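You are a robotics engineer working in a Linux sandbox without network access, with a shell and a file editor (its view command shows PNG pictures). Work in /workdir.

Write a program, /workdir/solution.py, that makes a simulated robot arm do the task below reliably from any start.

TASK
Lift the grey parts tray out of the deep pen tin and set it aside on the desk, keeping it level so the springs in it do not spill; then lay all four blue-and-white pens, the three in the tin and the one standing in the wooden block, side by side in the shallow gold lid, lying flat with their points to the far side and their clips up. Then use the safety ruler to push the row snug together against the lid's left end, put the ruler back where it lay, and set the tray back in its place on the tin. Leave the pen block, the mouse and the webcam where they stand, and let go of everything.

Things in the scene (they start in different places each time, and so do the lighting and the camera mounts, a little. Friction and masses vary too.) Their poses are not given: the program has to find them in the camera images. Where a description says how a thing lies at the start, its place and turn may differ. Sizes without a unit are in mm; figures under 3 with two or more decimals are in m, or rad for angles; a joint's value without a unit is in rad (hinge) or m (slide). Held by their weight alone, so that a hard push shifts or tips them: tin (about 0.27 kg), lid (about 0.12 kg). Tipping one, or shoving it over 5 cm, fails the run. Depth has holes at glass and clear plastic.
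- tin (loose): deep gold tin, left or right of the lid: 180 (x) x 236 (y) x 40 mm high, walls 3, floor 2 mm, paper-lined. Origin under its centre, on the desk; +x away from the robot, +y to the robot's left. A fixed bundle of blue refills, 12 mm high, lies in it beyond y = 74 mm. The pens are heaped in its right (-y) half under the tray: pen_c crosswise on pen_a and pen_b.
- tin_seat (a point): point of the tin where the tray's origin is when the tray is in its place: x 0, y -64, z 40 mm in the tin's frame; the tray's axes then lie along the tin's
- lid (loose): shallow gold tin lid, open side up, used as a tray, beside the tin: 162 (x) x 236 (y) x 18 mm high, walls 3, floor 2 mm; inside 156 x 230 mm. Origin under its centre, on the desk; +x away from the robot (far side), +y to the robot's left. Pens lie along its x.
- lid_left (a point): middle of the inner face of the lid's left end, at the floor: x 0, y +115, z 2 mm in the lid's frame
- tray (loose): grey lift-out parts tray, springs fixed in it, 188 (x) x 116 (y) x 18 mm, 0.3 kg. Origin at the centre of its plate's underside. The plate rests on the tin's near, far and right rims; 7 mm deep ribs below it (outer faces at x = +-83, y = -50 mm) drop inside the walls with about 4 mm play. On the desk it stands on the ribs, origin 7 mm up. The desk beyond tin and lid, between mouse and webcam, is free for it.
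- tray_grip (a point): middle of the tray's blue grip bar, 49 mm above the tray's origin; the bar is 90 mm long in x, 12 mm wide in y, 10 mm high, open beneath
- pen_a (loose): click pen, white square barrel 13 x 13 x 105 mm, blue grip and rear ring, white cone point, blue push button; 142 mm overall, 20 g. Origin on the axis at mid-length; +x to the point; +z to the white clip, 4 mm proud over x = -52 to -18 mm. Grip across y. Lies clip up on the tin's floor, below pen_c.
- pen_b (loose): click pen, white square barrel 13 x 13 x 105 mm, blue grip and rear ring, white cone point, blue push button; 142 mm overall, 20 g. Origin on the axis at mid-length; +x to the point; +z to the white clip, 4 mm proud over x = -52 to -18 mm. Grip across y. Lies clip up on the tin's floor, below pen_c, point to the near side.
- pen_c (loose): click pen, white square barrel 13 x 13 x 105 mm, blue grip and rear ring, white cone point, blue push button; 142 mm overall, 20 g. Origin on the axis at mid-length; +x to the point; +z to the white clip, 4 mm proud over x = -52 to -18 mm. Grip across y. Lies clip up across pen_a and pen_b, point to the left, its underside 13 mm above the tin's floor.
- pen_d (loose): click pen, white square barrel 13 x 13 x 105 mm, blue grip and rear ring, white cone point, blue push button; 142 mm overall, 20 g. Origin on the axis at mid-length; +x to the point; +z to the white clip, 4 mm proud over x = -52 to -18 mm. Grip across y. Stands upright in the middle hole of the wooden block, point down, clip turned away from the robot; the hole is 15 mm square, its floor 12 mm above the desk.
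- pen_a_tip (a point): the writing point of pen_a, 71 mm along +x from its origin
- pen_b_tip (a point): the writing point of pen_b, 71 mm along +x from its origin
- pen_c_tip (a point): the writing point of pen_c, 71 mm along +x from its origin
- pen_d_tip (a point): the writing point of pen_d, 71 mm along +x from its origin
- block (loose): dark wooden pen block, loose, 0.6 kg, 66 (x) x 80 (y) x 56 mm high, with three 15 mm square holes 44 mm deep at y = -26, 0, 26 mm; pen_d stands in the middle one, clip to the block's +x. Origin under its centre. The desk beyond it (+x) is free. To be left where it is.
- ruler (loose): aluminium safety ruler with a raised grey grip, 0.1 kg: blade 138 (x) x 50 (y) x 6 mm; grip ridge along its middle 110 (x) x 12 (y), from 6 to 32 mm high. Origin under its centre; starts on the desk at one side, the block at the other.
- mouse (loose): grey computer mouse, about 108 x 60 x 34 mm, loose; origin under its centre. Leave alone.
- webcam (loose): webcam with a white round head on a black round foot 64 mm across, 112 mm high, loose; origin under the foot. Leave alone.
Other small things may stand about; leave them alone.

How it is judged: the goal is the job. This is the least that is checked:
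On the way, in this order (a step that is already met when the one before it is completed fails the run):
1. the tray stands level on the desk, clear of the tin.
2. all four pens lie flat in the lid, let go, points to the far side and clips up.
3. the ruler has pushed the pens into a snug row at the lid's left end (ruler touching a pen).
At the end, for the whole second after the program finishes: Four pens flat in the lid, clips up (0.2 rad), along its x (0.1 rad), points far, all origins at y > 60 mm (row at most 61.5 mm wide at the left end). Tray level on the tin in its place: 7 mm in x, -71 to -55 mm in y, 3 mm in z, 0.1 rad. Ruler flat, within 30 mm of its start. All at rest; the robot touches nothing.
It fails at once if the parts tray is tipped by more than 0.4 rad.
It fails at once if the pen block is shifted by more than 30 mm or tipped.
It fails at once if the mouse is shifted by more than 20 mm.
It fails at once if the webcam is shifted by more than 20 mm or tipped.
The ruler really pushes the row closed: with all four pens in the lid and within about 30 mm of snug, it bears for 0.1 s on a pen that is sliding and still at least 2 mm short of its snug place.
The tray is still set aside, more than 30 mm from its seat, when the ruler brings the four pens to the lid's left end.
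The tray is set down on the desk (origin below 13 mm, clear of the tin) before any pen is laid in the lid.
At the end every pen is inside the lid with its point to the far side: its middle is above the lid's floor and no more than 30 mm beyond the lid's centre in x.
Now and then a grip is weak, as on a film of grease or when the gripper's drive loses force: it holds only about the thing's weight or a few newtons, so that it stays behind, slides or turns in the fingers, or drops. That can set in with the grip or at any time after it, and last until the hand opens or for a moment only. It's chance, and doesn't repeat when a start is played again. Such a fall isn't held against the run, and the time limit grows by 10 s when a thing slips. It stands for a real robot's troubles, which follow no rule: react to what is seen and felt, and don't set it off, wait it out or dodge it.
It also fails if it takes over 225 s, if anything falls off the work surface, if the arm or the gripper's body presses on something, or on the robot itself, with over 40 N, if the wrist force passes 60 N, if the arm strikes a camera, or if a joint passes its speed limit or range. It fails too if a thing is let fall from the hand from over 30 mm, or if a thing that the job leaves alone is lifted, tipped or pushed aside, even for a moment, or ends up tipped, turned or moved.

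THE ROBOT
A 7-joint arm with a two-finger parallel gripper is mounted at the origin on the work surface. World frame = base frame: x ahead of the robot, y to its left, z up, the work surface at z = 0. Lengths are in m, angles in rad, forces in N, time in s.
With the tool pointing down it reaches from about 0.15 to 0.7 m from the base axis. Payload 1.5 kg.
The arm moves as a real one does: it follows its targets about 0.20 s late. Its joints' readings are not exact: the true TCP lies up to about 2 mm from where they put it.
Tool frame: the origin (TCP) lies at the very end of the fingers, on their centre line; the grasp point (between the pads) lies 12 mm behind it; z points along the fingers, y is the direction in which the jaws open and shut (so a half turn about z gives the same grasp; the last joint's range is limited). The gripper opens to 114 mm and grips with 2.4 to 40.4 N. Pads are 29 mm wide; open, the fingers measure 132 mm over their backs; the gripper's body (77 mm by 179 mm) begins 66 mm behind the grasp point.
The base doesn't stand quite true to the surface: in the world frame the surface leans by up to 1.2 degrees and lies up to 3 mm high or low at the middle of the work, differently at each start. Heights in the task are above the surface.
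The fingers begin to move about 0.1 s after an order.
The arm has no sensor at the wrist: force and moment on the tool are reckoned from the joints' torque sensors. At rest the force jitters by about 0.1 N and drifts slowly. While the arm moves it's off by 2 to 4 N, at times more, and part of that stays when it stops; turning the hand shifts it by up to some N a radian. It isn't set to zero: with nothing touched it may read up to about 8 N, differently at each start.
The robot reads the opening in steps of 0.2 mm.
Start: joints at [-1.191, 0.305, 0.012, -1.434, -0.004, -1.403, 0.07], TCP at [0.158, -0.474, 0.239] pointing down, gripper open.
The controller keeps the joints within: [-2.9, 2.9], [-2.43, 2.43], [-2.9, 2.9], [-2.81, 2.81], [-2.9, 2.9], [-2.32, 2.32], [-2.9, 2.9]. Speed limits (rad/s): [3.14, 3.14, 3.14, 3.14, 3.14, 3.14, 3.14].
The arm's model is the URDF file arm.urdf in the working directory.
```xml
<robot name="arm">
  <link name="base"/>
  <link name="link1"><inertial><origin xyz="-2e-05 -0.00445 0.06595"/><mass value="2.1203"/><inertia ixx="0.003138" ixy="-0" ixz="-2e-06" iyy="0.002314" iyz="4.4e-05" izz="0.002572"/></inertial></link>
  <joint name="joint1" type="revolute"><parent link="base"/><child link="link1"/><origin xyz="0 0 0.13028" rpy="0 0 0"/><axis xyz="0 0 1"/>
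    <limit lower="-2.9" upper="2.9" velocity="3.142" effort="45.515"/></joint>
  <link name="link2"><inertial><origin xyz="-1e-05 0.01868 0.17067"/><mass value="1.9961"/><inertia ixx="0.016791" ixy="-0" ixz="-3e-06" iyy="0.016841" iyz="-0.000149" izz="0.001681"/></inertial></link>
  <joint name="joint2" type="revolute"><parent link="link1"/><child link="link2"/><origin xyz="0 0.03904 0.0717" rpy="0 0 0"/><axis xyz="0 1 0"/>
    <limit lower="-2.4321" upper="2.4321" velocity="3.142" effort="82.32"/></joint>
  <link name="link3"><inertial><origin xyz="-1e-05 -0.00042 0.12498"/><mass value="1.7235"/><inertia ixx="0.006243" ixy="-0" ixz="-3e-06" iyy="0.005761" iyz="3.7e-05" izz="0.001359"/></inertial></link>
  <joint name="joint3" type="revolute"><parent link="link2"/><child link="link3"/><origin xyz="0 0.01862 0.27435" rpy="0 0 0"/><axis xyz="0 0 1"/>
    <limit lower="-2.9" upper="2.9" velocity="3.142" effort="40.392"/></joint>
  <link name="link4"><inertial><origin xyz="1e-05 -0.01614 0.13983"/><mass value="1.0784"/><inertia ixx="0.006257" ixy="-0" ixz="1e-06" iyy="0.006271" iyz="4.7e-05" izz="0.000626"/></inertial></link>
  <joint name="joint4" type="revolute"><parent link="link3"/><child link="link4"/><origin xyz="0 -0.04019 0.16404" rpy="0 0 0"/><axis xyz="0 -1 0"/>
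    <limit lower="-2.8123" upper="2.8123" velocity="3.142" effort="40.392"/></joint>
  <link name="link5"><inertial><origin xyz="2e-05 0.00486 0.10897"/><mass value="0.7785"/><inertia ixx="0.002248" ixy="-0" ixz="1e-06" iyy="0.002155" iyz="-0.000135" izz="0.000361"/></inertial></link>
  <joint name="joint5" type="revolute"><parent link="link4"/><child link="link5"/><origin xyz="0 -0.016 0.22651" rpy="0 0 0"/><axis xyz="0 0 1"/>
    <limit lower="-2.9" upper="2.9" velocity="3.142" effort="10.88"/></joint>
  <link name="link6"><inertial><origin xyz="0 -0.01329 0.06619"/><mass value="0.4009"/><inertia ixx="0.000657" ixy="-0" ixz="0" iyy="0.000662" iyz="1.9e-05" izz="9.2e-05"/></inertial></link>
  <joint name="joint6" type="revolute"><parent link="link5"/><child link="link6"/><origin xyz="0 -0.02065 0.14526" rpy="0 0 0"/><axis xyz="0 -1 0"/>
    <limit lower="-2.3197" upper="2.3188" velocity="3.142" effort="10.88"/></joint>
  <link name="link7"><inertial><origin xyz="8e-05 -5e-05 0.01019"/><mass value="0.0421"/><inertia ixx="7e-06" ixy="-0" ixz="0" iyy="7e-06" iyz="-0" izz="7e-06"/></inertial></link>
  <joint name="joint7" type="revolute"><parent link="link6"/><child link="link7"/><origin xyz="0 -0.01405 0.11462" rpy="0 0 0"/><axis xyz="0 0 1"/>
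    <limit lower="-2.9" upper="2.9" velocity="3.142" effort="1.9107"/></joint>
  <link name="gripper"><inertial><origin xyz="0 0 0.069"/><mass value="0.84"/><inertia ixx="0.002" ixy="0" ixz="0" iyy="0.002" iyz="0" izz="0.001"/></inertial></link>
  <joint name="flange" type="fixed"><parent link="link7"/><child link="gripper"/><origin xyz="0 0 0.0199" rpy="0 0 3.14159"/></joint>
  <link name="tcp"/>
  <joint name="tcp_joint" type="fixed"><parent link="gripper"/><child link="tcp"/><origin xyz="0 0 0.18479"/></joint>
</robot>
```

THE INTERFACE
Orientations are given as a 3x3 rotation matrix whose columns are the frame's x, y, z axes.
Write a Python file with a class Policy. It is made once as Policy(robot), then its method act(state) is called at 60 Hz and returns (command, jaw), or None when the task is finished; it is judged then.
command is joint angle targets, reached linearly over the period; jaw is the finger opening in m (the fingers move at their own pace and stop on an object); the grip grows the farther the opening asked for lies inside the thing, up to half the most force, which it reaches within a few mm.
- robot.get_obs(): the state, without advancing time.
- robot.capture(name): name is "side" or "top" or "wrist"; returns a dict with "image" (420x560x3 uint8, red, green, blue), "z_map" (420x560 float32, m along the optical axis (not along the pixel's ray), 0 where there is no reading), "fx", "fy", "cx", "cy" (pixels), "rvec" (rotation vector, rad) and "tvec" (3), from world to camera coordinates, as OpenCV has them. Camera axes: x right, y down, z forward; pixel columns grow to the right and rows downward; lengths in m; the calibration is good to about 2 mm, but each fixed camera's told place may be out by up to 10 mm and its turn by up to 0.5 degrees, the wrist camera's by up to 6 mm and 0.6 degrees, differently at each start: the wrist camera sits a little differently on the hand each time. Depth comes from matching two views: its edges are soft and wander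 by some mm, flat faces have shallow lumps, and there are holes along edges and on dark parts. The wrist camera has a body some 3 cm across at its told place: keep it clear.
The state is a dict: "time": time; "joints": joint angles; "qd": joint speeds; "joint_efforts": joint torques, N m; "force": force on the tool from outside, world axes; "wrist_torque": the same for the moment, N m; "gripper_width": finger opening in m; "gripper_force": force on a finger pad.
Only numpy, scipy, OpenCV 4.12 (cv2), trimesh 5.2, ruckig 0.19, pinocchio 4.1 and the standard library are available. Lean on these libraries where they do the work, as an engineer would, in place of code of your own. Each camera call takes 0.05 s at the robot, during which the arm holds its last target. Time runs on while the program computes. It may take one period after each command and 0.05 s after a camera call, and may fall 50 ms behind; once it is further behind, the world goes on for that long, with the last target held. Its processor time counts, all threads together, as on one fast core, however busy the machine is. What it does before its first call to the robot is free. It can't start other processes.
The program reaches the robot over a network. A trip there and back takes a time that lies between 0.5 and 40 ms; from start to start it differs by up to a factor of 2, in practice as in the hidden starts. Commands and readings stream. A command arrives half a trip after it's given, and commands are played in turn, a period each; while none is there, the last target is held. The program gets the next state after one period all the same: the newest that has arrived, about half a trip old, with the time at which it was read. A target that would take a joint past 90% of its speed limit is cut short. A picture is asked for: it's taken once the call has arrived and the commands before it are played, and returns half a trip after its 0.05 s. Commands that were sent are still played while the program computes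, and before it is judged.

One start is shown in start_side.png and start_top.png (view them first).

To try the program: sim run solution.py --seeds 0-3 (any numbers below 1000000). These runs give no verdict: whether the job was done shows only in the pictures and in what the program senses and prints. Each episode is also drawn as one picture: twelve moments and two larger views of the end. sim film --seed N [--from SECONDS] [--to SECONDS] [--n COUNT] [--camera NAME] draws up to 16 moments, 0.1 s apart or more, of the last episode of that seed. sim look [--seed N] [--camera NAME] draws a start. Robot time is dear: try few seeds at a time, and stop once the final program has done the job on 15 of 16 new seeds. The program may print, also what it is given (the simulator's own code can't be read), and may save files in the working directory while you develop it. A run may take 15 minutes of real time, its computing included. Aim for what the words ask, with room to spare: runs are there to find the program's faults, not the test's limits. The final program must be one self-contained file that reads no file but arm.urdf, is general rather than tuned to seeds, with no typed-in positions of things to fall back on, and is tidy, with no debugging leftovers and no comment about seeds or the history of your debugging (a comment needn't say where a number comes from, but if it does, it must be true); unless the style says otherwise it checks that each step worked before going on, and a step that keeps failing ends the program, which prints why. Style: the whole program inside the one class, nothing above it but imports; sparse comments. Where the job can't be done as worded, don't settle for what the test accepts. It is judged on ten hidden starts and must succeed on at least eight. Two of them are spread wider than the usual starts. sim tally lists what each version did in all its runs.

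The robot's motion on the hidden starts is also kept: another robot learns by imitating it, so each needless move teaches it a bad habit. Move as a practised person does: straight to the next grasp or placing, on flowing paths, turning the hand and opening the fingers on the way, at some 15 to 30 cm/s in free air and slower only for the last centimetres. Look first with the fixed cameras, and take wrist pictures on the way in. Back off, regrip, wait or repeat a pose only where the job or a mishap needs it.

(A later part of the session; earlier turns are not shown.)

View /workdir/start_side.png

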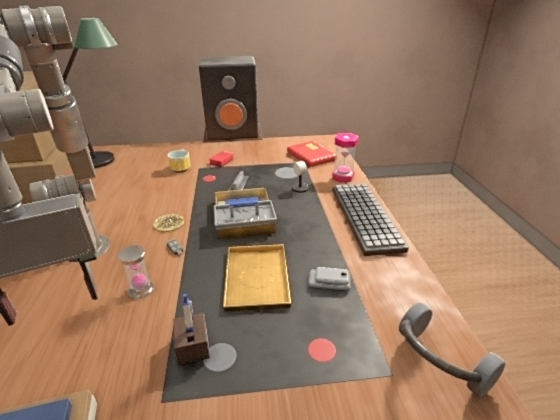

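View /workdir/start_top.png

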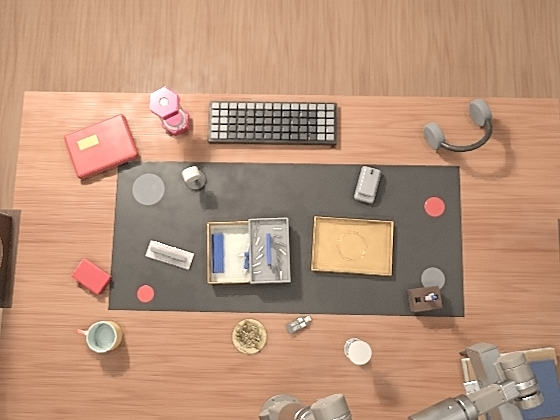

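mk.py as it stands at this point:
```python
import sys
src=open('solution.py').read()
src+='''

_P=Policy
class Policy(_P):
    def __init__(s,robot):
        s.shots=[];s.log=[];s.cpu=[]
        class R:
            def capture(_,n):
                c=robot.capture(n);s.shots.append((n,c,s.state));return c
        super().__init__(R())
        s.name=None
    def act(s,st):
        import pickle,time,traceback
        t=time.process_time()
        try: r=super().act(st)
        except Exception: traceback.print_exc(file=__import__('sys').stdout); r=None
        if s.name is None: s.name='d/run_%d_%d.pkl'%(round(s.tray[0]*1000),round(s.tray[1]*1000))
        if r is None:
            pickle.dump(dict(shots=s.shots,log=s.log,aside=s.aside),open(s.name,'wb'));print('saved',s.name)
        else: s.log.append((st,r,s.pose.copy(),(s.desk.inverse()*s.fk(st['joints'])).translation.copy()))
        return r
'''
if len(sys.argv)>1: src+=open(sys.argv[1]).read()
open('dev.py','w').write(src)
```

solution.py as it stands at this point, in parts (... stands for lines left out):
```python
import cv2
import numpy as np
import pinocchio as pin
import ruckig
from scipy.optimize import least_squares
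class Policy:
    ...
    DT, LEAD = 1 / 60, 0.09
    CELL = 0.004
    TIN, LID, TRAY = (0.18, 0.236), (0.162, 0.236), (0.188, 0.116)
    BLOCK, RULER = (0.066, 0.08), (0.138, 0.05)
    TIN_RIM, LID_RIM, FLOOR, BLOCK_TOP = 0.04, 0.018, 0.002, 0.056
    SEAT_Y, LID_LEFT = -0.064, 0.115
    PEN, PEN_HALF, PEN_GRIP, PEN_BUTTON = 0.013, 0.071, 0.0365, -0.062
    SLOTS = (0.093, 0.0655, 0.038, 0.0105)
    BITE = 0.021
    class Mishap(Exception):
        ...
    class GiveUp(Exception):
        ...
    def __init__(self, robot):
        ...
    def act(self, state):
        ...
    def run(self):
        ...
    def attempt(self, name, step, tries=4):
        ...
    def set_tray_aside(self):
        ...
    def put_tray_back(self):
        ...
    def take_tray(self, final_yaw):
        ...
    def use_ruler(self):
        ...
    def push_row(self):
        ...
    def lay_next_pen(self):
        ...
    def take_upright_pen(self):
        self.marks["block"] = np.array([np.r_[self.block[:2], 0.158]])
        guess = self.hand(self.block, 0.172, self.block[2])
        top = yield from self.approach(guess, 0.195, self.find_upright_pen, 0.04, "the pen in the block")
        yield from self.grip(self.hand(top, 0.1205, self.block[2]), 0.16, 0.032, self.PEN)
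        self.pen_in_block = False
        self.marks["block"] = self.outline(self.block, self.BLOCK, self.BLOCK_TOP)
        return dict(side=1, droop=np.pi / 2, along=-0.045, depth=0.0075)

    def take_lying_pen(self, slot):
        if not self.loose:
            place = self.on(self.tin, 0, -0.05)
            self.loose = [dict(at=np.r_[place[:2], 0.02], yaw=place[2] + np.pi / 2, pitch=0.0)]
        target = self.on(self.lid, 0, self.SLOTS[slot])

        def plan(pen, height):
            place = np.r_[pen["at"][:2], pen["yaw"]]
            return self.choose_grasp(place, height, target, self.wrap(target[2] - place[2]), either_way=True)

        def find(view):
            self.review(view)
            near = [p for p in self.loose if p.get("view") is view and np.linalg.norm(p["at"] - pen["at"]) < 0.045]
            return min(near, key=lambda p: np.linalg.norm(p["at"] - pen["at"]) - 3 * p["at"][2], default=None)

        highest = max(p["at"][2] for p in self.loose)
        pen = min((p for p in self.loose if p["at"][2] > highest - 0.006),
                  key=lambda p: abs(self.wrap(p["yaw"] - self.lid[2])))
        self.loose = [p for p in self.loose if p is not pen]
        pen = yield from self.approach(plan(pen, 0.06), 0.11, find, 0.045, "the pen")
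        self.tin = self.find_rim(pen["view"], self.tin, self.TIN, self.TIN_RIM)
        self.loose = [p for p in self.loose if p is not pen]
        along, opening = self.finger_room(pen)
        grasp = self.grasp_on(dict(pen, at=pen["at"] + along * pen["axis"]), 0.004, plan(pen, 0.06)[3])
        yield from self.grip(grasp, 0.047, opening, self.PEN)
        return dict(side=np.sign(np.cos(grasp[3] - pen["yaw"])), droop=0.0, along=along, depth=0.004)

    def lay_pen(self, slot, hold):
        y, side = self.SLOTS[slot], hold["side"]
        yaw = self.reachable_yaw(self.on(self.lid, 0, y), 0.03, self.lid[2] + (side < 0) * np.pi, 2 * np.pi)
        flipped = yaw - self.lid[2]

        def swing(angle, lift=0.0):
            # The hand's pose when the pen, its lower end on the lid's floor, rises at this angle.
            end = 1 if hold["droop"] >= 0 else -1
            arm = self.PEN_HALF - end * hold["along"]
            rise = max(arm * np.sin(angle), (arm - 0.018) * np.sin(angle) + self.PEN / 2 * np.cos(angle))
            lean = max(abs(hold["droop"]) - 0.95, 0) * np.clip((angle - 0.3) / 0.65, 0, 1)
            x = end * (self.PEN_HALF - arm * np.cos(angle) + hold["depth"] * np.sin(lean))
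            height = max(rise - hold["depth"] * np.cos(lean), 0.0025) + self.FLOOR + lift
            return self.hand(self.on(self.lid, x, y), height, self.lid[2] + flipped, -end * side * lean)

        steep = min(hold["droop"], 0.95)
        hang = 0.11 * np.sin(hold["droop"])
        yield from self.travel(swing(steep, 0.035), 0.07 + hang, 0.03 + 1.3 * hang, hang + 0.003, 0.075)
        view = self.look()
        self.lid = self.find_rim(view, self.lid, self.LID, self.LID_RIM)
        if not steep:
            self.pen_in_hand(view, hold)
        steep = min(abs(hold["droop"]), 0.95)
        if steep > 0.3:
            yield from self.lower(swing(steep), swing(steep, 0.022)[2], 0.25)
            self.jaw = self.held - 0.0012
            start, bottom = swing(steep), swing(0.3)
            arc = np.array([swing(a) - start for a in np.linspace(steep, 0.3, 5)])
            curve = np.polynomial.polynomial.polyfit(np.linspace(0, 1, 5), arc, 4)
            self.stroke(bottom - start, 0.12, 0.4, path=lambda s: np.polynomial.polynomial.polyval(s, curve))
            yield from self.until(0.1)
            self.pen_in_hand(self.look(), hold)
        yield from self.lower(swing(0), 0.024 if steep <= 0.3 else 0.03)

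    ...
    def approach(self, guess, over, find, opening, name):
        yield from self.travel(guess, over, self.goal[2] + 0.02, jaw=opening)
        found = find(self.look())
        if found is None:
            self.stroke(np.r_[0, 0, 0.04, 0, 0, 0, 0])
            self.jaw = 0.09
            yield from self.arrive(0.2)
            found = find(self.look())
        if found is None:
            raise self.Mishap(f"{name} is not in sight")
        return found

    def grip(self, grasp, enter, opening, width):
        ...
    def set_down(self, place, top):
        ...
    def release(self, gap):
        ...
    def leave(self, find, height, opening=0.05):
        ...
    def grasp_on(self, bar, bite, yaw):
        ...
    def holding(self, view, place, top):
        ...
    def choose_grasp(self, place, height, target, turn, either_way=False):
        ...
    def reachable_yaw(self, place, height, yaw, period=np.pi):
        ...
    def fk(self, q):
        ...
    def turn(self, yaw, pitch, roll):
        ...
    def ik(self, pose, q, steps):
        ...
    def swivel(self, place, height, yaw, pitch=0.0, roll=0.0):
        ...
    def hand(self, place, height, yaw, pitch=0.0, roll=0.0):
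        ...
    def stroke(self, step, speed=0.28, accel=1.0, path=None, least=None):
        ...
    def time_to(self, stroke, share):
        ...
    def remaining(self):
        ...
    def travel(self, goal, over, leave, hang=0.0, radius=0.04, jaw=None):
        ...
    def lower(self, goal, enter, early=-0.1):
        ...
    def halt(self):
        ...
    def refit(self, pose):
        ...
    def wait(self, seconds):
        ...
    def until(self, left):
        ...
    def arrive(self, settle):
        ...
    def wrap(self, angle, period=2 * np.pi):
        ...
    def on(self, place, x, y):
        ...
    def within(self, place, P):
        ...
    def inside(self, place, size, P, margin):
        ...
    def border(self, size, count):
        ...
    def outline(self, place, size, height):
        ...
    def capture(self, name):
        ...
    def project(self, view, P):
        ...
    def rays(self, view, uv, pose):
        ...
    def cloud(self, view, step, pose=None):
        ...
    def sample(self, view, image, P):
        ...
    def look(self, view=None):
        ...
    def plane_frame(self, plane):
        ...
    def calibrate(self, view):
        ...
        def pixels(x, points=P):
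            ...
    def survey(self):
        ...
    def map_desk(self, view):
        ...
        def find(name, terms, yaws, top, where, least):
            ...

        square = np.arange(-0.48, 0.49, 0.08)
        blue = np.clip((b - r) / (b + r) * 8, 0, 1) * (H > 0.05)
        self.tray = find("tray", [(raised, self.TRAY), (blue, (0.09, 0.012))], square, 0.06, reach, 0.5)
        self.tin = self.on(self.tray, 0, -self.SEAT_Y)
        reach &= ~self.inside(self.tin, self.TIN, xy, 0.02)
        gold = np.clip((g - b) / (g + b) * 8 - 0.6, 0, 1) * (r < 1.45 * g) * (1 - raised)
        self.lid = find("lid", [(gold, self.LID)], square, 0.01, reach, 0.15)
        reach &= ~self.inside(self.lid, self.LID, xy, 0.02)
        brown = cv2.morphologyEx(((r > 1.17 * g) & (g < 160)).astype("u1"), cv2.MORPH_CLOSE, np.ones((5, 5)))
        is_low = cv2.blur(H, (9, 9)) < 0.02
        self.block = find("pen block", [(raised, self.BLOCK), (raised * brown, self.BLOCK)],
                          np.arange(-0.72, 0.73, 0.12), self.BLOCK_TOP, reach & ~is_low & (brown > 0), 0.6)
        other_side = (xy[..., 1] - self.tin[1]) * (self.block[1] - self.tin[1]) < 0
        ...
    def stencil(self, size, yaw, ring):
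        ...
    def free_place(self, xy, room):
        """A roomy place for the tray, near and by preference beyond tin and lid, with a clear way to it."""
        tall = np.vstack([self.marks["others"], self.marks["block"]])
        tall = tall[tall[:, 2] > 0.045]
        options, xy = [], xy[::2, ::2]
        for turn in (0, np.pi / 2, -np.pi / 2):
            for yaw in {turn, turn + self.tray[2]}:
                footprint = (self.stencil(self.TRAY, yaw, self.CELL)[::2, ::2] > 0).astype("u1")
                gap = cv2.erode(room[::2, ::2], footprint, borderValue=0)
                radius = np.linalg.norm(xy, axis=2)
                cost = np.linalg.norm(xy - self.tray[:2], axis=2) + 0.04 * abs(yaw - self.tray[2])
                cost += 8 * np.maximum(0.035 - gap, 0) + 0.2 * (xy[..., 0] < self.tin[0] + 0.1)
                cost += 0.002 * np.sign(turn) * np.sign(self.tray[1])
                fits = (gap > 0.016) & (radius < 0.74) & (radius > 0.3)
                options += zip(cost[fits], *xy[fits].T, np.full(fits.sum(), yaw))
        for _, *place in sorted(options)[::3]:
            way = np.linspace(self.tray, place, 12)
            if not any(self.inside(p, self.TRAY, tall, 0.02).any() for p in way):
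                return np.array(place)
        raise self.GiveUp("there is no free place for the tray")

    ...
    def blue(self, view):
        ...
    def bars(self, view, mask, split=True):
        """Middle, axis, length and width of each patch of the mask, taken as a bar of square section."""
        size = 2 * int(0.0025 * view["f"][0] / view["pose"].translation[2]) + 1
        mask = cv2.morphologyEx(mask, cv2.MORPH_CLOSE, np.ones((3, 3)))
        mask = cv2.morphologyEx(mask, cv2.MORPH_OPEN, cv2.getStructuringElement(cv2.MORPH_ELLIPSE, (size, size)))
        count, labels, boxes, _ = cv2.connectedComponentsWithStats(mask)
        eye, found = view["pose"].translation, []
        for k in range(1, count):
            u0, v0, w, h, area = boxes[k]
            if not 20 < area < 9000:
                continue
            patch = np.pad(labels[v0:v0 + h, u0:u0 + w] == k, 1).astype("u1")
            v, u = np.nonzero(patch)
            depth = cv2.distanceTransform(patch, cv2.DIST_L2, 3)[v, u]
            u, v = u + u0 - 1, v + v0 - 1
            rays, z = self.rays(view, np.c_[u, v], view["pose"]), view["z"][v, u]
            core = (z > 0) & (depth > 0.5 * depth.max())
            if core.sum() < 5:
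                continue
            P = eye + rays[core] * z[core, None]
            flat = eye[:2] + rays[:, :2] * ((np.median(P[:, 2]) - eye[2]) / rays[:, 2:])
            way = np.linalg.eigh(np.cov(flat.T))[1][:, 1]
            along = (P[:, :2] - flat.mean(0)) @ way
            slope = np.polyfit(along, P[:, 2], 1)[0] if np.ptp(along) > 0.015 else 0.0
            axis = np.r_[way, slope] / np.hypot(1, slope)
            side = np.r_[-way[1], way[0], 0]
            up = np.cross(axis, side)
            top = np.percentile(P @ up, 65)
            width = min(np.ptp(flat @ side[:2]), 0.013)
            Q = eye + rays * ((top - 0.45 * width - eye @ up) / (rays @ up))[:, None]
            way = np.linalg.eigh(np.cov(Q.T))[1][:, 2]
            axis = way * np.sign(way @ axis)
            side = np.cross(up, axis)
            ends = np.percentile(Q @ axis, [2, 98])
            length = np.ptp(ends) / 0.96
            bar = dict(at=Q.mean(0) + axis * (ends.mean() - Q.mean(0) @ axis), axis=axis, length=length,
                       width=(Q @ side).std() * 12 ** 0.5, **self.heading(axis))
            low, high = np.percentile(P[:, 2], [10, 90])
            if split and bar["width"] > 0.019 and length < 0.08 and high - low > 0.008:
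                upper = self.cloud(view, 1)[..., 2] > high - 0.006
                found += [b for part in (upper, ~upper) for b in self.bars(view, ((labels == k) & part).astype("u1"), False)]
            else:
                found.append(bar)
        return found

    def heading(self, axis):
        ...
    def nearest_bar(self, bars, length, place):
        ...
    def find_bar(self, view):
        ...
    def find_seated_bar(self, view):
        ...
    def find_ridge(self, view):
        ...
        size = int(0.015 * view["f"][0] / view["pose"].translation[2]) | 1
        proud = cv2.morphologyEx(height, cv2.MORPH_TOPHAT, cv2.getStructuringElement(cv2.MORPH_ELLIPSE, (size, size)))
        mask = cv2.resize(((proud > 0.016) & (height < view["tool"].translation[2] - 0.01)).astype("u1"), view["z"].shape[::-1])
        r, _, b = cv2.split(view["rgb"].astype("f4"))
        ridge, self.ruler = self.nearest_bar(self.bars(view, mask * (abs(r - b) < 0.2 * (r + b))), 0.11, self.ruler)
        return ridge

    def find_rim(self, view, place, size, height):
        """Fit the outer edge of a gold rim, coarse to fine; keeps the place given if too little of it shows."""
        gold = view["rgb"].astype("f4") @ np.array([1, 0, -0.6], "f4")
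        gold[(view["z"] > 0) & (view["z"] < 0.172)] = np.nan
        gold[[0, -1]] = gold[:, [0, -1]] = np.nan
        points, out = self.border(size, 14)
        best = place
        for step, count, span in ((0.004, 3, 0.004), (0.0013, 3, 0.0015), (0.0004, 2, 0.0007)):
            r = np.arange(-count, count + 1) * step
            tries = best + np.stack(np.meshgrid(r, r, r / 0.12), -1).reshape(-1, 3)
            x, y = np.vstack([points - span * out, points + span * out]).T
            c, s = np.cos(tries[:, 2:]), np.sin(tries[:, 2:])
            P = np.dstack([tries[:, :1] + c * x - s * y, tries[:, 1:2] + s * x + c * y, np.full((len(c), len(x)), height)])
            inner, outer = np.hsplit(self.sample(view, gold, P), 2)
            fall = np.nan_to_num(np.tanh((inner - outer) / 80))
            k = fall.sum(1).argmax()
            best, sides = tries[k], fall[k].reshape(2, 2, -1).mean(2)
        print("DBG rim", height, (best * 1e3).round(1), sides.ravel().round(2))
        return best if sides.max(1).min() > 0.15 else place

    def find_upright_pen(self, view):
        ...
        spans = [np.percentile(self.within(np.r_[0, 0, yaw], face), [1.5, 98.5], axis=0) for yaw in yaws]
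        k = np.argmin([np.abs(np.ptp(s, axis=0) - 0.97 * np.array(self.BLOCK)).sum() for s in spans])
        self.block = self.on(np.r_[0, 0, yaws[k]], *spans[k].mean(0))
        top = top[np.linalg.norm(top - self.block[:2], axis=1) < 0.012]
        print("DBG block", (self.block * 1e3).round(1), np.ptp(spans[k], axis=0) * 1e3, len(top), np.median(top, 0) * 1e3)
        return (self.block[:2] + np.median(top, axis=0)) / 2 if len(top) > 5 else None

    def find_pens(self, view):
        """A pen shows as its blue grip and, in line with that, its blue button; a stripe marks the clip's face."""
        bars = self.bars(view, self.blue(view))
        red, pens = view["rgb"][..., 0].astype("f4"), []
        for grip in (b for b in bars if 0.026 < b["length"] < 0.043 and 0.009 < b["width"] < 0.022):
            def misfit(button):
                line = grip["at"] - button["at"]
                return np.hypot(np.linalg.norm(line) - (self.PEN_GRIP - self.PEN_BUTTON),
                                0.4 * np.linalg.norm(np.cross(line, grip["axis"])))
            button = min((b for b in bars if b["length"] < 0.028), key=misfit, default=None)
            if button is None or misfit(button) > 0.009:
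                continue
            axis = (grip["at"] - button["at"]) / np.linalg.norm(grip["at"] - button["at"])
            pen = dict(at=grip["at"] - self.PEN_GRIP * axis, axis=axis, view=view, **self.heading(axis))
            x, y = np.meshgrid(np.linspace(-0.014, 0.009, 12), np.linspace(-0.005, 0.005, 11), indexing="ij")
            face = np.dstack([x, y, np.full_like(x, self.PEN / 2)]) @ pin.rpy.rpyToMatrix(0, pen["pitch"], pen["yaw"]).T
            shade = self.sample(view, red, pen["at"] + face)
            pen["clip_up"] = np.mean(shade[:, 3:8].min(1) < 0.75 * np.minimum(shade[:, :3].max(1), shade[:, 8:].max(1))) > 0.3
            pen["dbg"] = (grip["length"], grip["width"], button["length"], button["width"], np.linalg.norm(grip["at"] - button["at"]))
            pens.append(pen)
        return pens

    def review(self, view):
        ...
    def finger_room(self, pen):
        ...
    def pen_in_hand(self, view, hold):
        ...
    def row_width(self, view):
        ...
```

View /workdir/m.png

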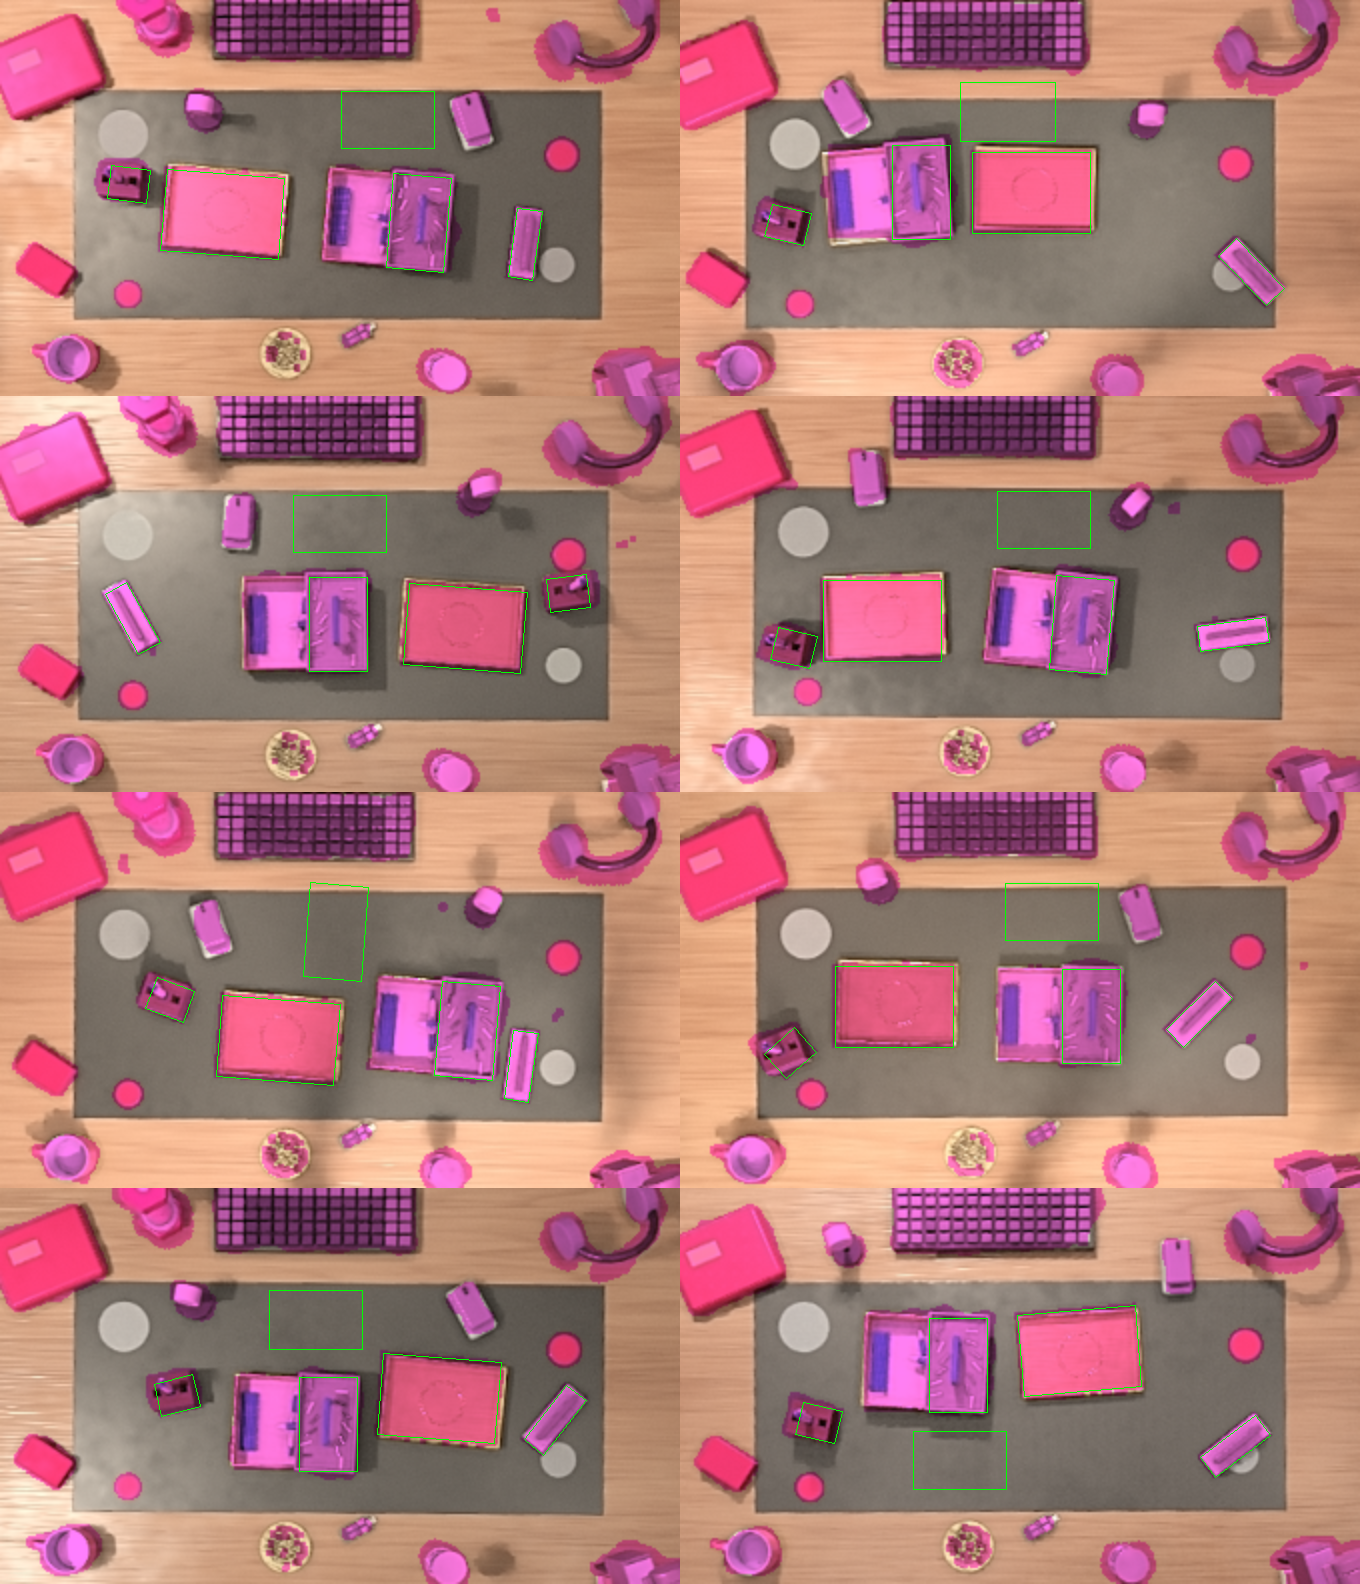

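```bash
cd /workdir; cat > ed.py <<'E'
def rep(a,b,f='solution.py'):
    s=open(f).read()
    assert s.count(a)==1,(s.count(a),a)
    open(f,'w').write(s.replace(a,b))
def between(a,b,new,f='solution.py'):
    s=open(f).read();i=s.index(a);j=s.index(b,i)
    open(f,'w').write(s[:i]+new+s[j:])
E
python3 - <<'E'
from ed import *
between('    def find_rim(','    def find_pens(','''    def fit_outline(self, view, image, place, size, height, spread):
        """Fit a level rectangle to where the image falls off outwards, coarse to fine; None if too little shows."""
        image[(view["z"] > 0) & (view["z"] < 0.172)] = np.nan
        image[[0, -1]] = image[:, [0, -1]] = np.nan
        points, out = self.border(size, 14)
        for step, count, span in ((0.004, 4, 0.004), (0.0013, 3, 0.0015), (0.0004, 2, 0.0007)):
            r = np.arange(-count, count + 1) * step
            tries = place + np.stack(np.meshgrid(r, r, r / (max(size) / 2)), -1).reshape(-1, 3)
            x, y = np.vstack([points - max(span, spread) * out, points + max(span, spread) * out]).T
            c, s = np.cos(tries[:, 2:]), np.sin(tries[:, 2:])
            P = np.dstack([tries[:, :1] + c * x - s * y, tries[:, 1:2] + s * x + c * y, np.full((len(c), len(x)), height)])
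            inner, outer = np.hsplit(self.sample(view, image, P), 2)
            fall = np.nan_to_num(np.tanh(inner - outer))
            k = fall.sum(1).argmax()
            place, sides = tries[k], fall[k].reshape(2, 2, -1).mean(2)
        print("DBG rim", height, (place * 1e3).round(1), sides.ravel().round(2))
        return place if sides.max(1).min() > 0.15 else None

    def find_rim(self, view, place, size, height):
        gold = view["rgb"].astype("f4") @ np.array([1 / 80, 0, -0.6 / 80], "f4")
        found = self.fit_outline(view, gold, place, size, height, 0)
        return place if found is None else found

    def find_upright_pen(self, view):
        P = self.cloud(view, 1)
        near = P[::2, ::2][np.linalg.norm(P[::2, ::2, :2] - self.block[:2], axis=2) < 0.075]
        face = near[abs(near[:, 2] - self.BLOCK_TOP) < 0.005, :2]
        if len(face) < 200:
            return None
        middle, _, angle = cv2.minAreaRect(face.astype("f4"))
        rough = np.r_[middle, self.wrap(np.radians(angle), np.pi / 2)]
        level = np.clip(P[..., 2], 0.036, self.BLOCK_TOP).astype("f4") / 0.02
        block = self.fit_outline(view, level, rough, self.BLOCK, self.BLOCK_TOP, 0.003)
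        if block is None:
            return None
        self.block = block
        top = near[(abs(near[:, 2] - 0.15) < 0.008) & (np.linalg.norm(near[:, :2] - block[:2], axis=1) < 0.012), :2]
        print("DBG block", rough, len(top), np.median(top, 0) * 1e3)
        return (block[:2] + np.median(top, axis=0)) / 2 if len(top) > 5 else None

''')
rep('int(0.0025 * view','int(0.002 * view')
rep('[(gold, self.LID)], square, 0.01, reach, 0.15)','[(gold + 0.5 * np.log(r), self.LID)], square, 0.01, reach, 0.2)')
rep('radius < 0.74','radius < 0.73')
between('        guess = self.hand(self.block, 0.172','    def take_lying_pen','''        # Where the block stands far out, the hand leans outwards to reach it.
        lean = next((a for a in (0, 0.15) if self.swivel(self.block, 0.225, self.block[2], -a) is not None), 0.3)
        guess = self.hand(self.block, 0.172, np.clip(self.block[2], -0.4, 0.4), -lean)
        top = yield from self.approach(guess, 0.195, self.find_upright_pen, 0.04, "the pen in the block")
        at = np.r_[top, 0.128] + 0.0075 * self.turn(self.block[2], -lean, 0)[:, 2]
        yield from self.grip(self.hand(at, at[2], self.block[2], -lean), 0.16, 0.032, self.PEN)
        self.pen_in_block = False
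        self.marks["block"] = self.outline(self.block, self.BLOCK, self.BLOCK_TOP)
        return dict(side=1, droop=np.pi / 2 + lean, along=-0.045, depth=0.0075)

''')
rep('''        hang = 0.11 * np.sin(hold["droop"])''','''        hang = 0.11 if steep else 0.0''')
rep('self.stroke(np.r_[0, 0, 0.04, 0, 0, 0, 0])','self.stroke(np.r_[0, 0, 0.05 if self.goal[2] < 0.1 else 0.025, 0, 0, 0, 0])')
E
OMP_NUM_THREADS=1 python3 an9.py | grep -E -A3 "^block|^0\.|^tin2"|grep -v ms; python3 mk.py; sim run dev.py --seeds 2
```

```text
0.48 [ 0.506 -0.157 -0.08 ] [ 0.527  0.223 -0.08 ] [ 0.583  0.422 -0.12 ] [ 0.464 -0.371 -0.14 ] [ 0.712 -0.096 -1.571] 1473 0.012143995843297839
0.47 [0.567 0.197 0.   ] [ 0.57  -0.032  0.   ] [ 0.502  0.464 -0.24 ] [ 0.408 -0.462  0.77 ] [ 0.728  0.024 -1.571] 1031 0.01884313721422167
0.47 [0.494 0.003 0.   ] [ 0.491 -0.247 -0.08 ] [ 0.557 -0.456  0.12 ] [0.507 0.414 0.51 ] [ 0.696  0.    -1.571] 1659 0.01754160372133912
0.48 [ 0.494 -0.124 -0.08 ] [0.507 0.266 0.   ] [ 0.448  0.452 -0.24 ] [ 0.475 -0.426 -1.44 ] [ 0.704 -0.048 -1.571] 1486 0.017440034296727358
0.46 [ 0.474 -0.255 -0.08 ] [ 0.463  0.115 -0.08 ] [ 0.536  0.34  -0.36 ] [ 0.404 -0.363 -0.14 ] [ 0.672  0.008 -0.08 ] 1305 0.017383125172665527
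0.46 [ 0.502 -0.144  0.   ] [0.527 0.242 0.   ] [0.429 0.459 0.72 ] [ 0.507 -0.359 -0.79 ] [ 0.712 -0.064  1.571] 1331 0.01662646254495083
0.44 [0.479 0.024 0.   ] [ 0.519 -0.207 -0.08 ] [0.537 0.325 0.24 ] [ 0.487 -0.43  -0.66 ] [ 0.688  0.032 -1.571] 1207 0.01830300669413032
0.45 [0.598 0.123 0.   ] [ 0.614 -0.123  0.08 ] [ 0.482  0.402 -0.24 ] [ 0.436 -0.43  -0.92 ] [ 0.408  0.12  -1.571] 1333 0.018112986875725934
moving [ 19.332   7.345 -16.068  -2.56    2.312]
{'at': array([0.491, 0.017, 0.088]), 'axis': array([-1.   , -0.016,  0.006]), 'length': np.float64(0.08779738888974367), 'width': np.float64(0.012679597549432358), 'yaw': np.float64(-3.125136236617518), 'pitch': np.float64(-0.006020549821052295)}
--
tin2 [ 19.087   6.862 -15.487  -2.713   4.04 ]
DBG pen [-22.9 310.5   9.4] yaw -0.017 pitch -0.004 True [33.  12.8 13.4  5.7 98.4]
DBG pen [-13.3 269.7  22.1] yaw 1.826 pitch -0.002 True [33.1 14.4 15.3  5.6 97.9]
DBG pen [-12.  238.6   9. ] yaw 3.040 pitch -0.010 True [33.8 15.1 19.1  6.6 95.8]
--
block [ 17.83    6.908 -14.936  -3.534   3.075]
DBG rim 0.056 [ 553.4 -441.8  167.5] [0.58 0.32 0.71 0.72]
DBG block [ 0.539 -0.444  0.177] 29 [ 557.466 -439.085]
[ 0.555 -0.44 ]
--
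block2 [ 17.81    6.723 -14.912  -3.677   3.407]
DBG rim 0.056 [ 555.2 -439.8  125.1] [0.72 0.32 0.67 0.74]
DBG block [ 0.551 -0.441  0.158] 30 [ 558.51  -438.607]
[ 0.557 -0.439]
--
tin2 [ 3.428 14.133 -4.107  2.816  2.411]
DBG pen [   8.5 -402.2    9. ] yaw 0.230 pitch -0.012 True [33.2 14.6 13.9  5.6 98.3]
DBG pen [   8.3 -365.8   22.2] yaw 1.499 pitch -0.006 True [33.3 13.1 12.3  5.  98.4]
DBG pen [  11.7 -330.6    9.2] yaw 3.077 pitch -0.008 True [33.5 12.9 16.3  5.2 96.8]
--
block [ 2.131 12.565 -3.638  3.337  0.197]
DBG rim 0.056 [ 568.6  423.  -111.6] [0.66 0.53 0.74 0.56]
DBG block [ 0.569  0.422 -0.057] 31 [572.755 422.484]
[0.571 0.423]
--
block2 [ 2.361 12.503 -3.714  3.891  0.034]
DBG rim 0.056 [ 570.2  422.9 -103.8] [0.72 0.29 0.69 0.75]
DBG block [ 0.568  0.423 -0.071] 26 [572.737 423.072]
[0.571 0.423]
seed 2: ran (43.92 s, 0.48 s of it while the program computed)
  peaks (forces smoothed over 0.04 s; joint_speed as a share of its limit): {'wrist_N': 8.33, 'joint_speed': 0.62}
  printed:
    DBG holding slope 0.000 z -21.1 n 158
      7.0 s  setting the tray aside: ok
    DBG rim 0.056 [570.1 423.8 -77.6] [0.69 0.43 0.74 0.75]
    DBG block [ 0.55024785  0.4255546  -0.09257721] 13 [575.68940347 421.4538269 ]
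     11.1 s  laying a pen: it slipped out of the fingers
    DBG pen [   7.7 -357.3   22.3] yaw 1.498 pitch -0.017 True [31.6 12.7  7.7  5.2 98.3]
    DBG pen [  11.3 -322.     9.6] yaw 3.079 pitch -0.008 True [32.9 12.4 13.5  4.3 97.2]
    DBG rim 0.04 [494.2 -96.2 -83.3] [0.49 0.65 0.71 0.17]
    DBG rim 0.018 [517.7 224.1 -83.4] [0.64 0.01 0.7  0.04]
    DBG inhand {'side': np.float64(1.0), 'droop': 0.0, 'along': 0, 'depth': 0.004} -> -1.6 droop -0.012 y -0.0 len 34.0
    DBG pen [-3.5 90.4 10.2] yaw 0.011 pitch -0.005 True [33.7 11.7 11.5  4.3 98.5]
     18.6 s  laying a pen: ok
    DBG pen [   2.7 -394.8    9.1] yaw 0.227 pitch -0.008 True [33.1 13.7 12.4  5.3 98.3]
    DBG pen [   6.8 -323.4    9.2] yaw 3.076 pitch -0.020 True [33.5 12.1 16.6  4.7 96.3]
    DBG rim 0.04 [494.3 -95.4 -83.3] [0.67 0.17 0.53 0.3 ]
    DBG rim 0.018 [518.5 221.4 -67.3] [0.01 0.75 0.57 0.3 ]
    DBG inhand {'side': np.float64(-1.0), 'droop': 0.0, 'along': -0.01, 'depth': 0.004} -> -13.1 droop -0.006 y 0.2 len 19.1
    DBG pen [-2.6 65.1 10.5] yaw 0.010 pitch -0.010 True [34.3 10.7 16.5  4.4 96.5]
    DBG pen [ 1.9 92.5  9.8] yaw -0.001 pitch -0.007 True [34.  11.1 17.4  4.  96.8]
     25.8 s  laying a pen: ok
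    DBG pen [  -4.9 -392.4    9. ] yaw 0.203 pitch -0.001 True [33.  12.7 11.7  5.2 98.3]
    DBG rim 0.04 [494.3 -95.9 -90.1] [0.69 0.31 0.58 0.28]
    DBG rim 0.018 [516.3 222.2 -71.5] [0.68 0.07 0.64 0.32]
    DBG inhand {'side': np.float64(1.0), 'droop': 0.0, 'along': 0, 'depth': 0.004} -> 0.1 droop 0.052 y 0.0 len 34.0
    DBG pen [ 0.9 37.7  9.8] yaw 0.001 pitch -0.007 True [33.2 11.6 10.7  5.  98.8]
    DBG pen [-5.  64.5 11.7] yaw 0.018 pitch 0.044 True [33.  11.9  5.7  3.5 97.6]
     32.9 s  laying a pen: ok
     35.8 s  laying a pen: the pen is not in sight
     37.1 s  laying a pen: the pen is not in sight
     38.4 s  laying a pen: the pen is not in sight
     39.7 s  laying a pen: the pen is not in sight
     41.0 s  laying a pen: the pen is not in sight
     42.3 s  laying a pen: the pen is not in sight
    Stopped: laying a pen failed 6 times
    saved d/run_506_-157.pkl
seed 2 drawn, picture: /workdir/pics/film_11_2.png
1 run
```

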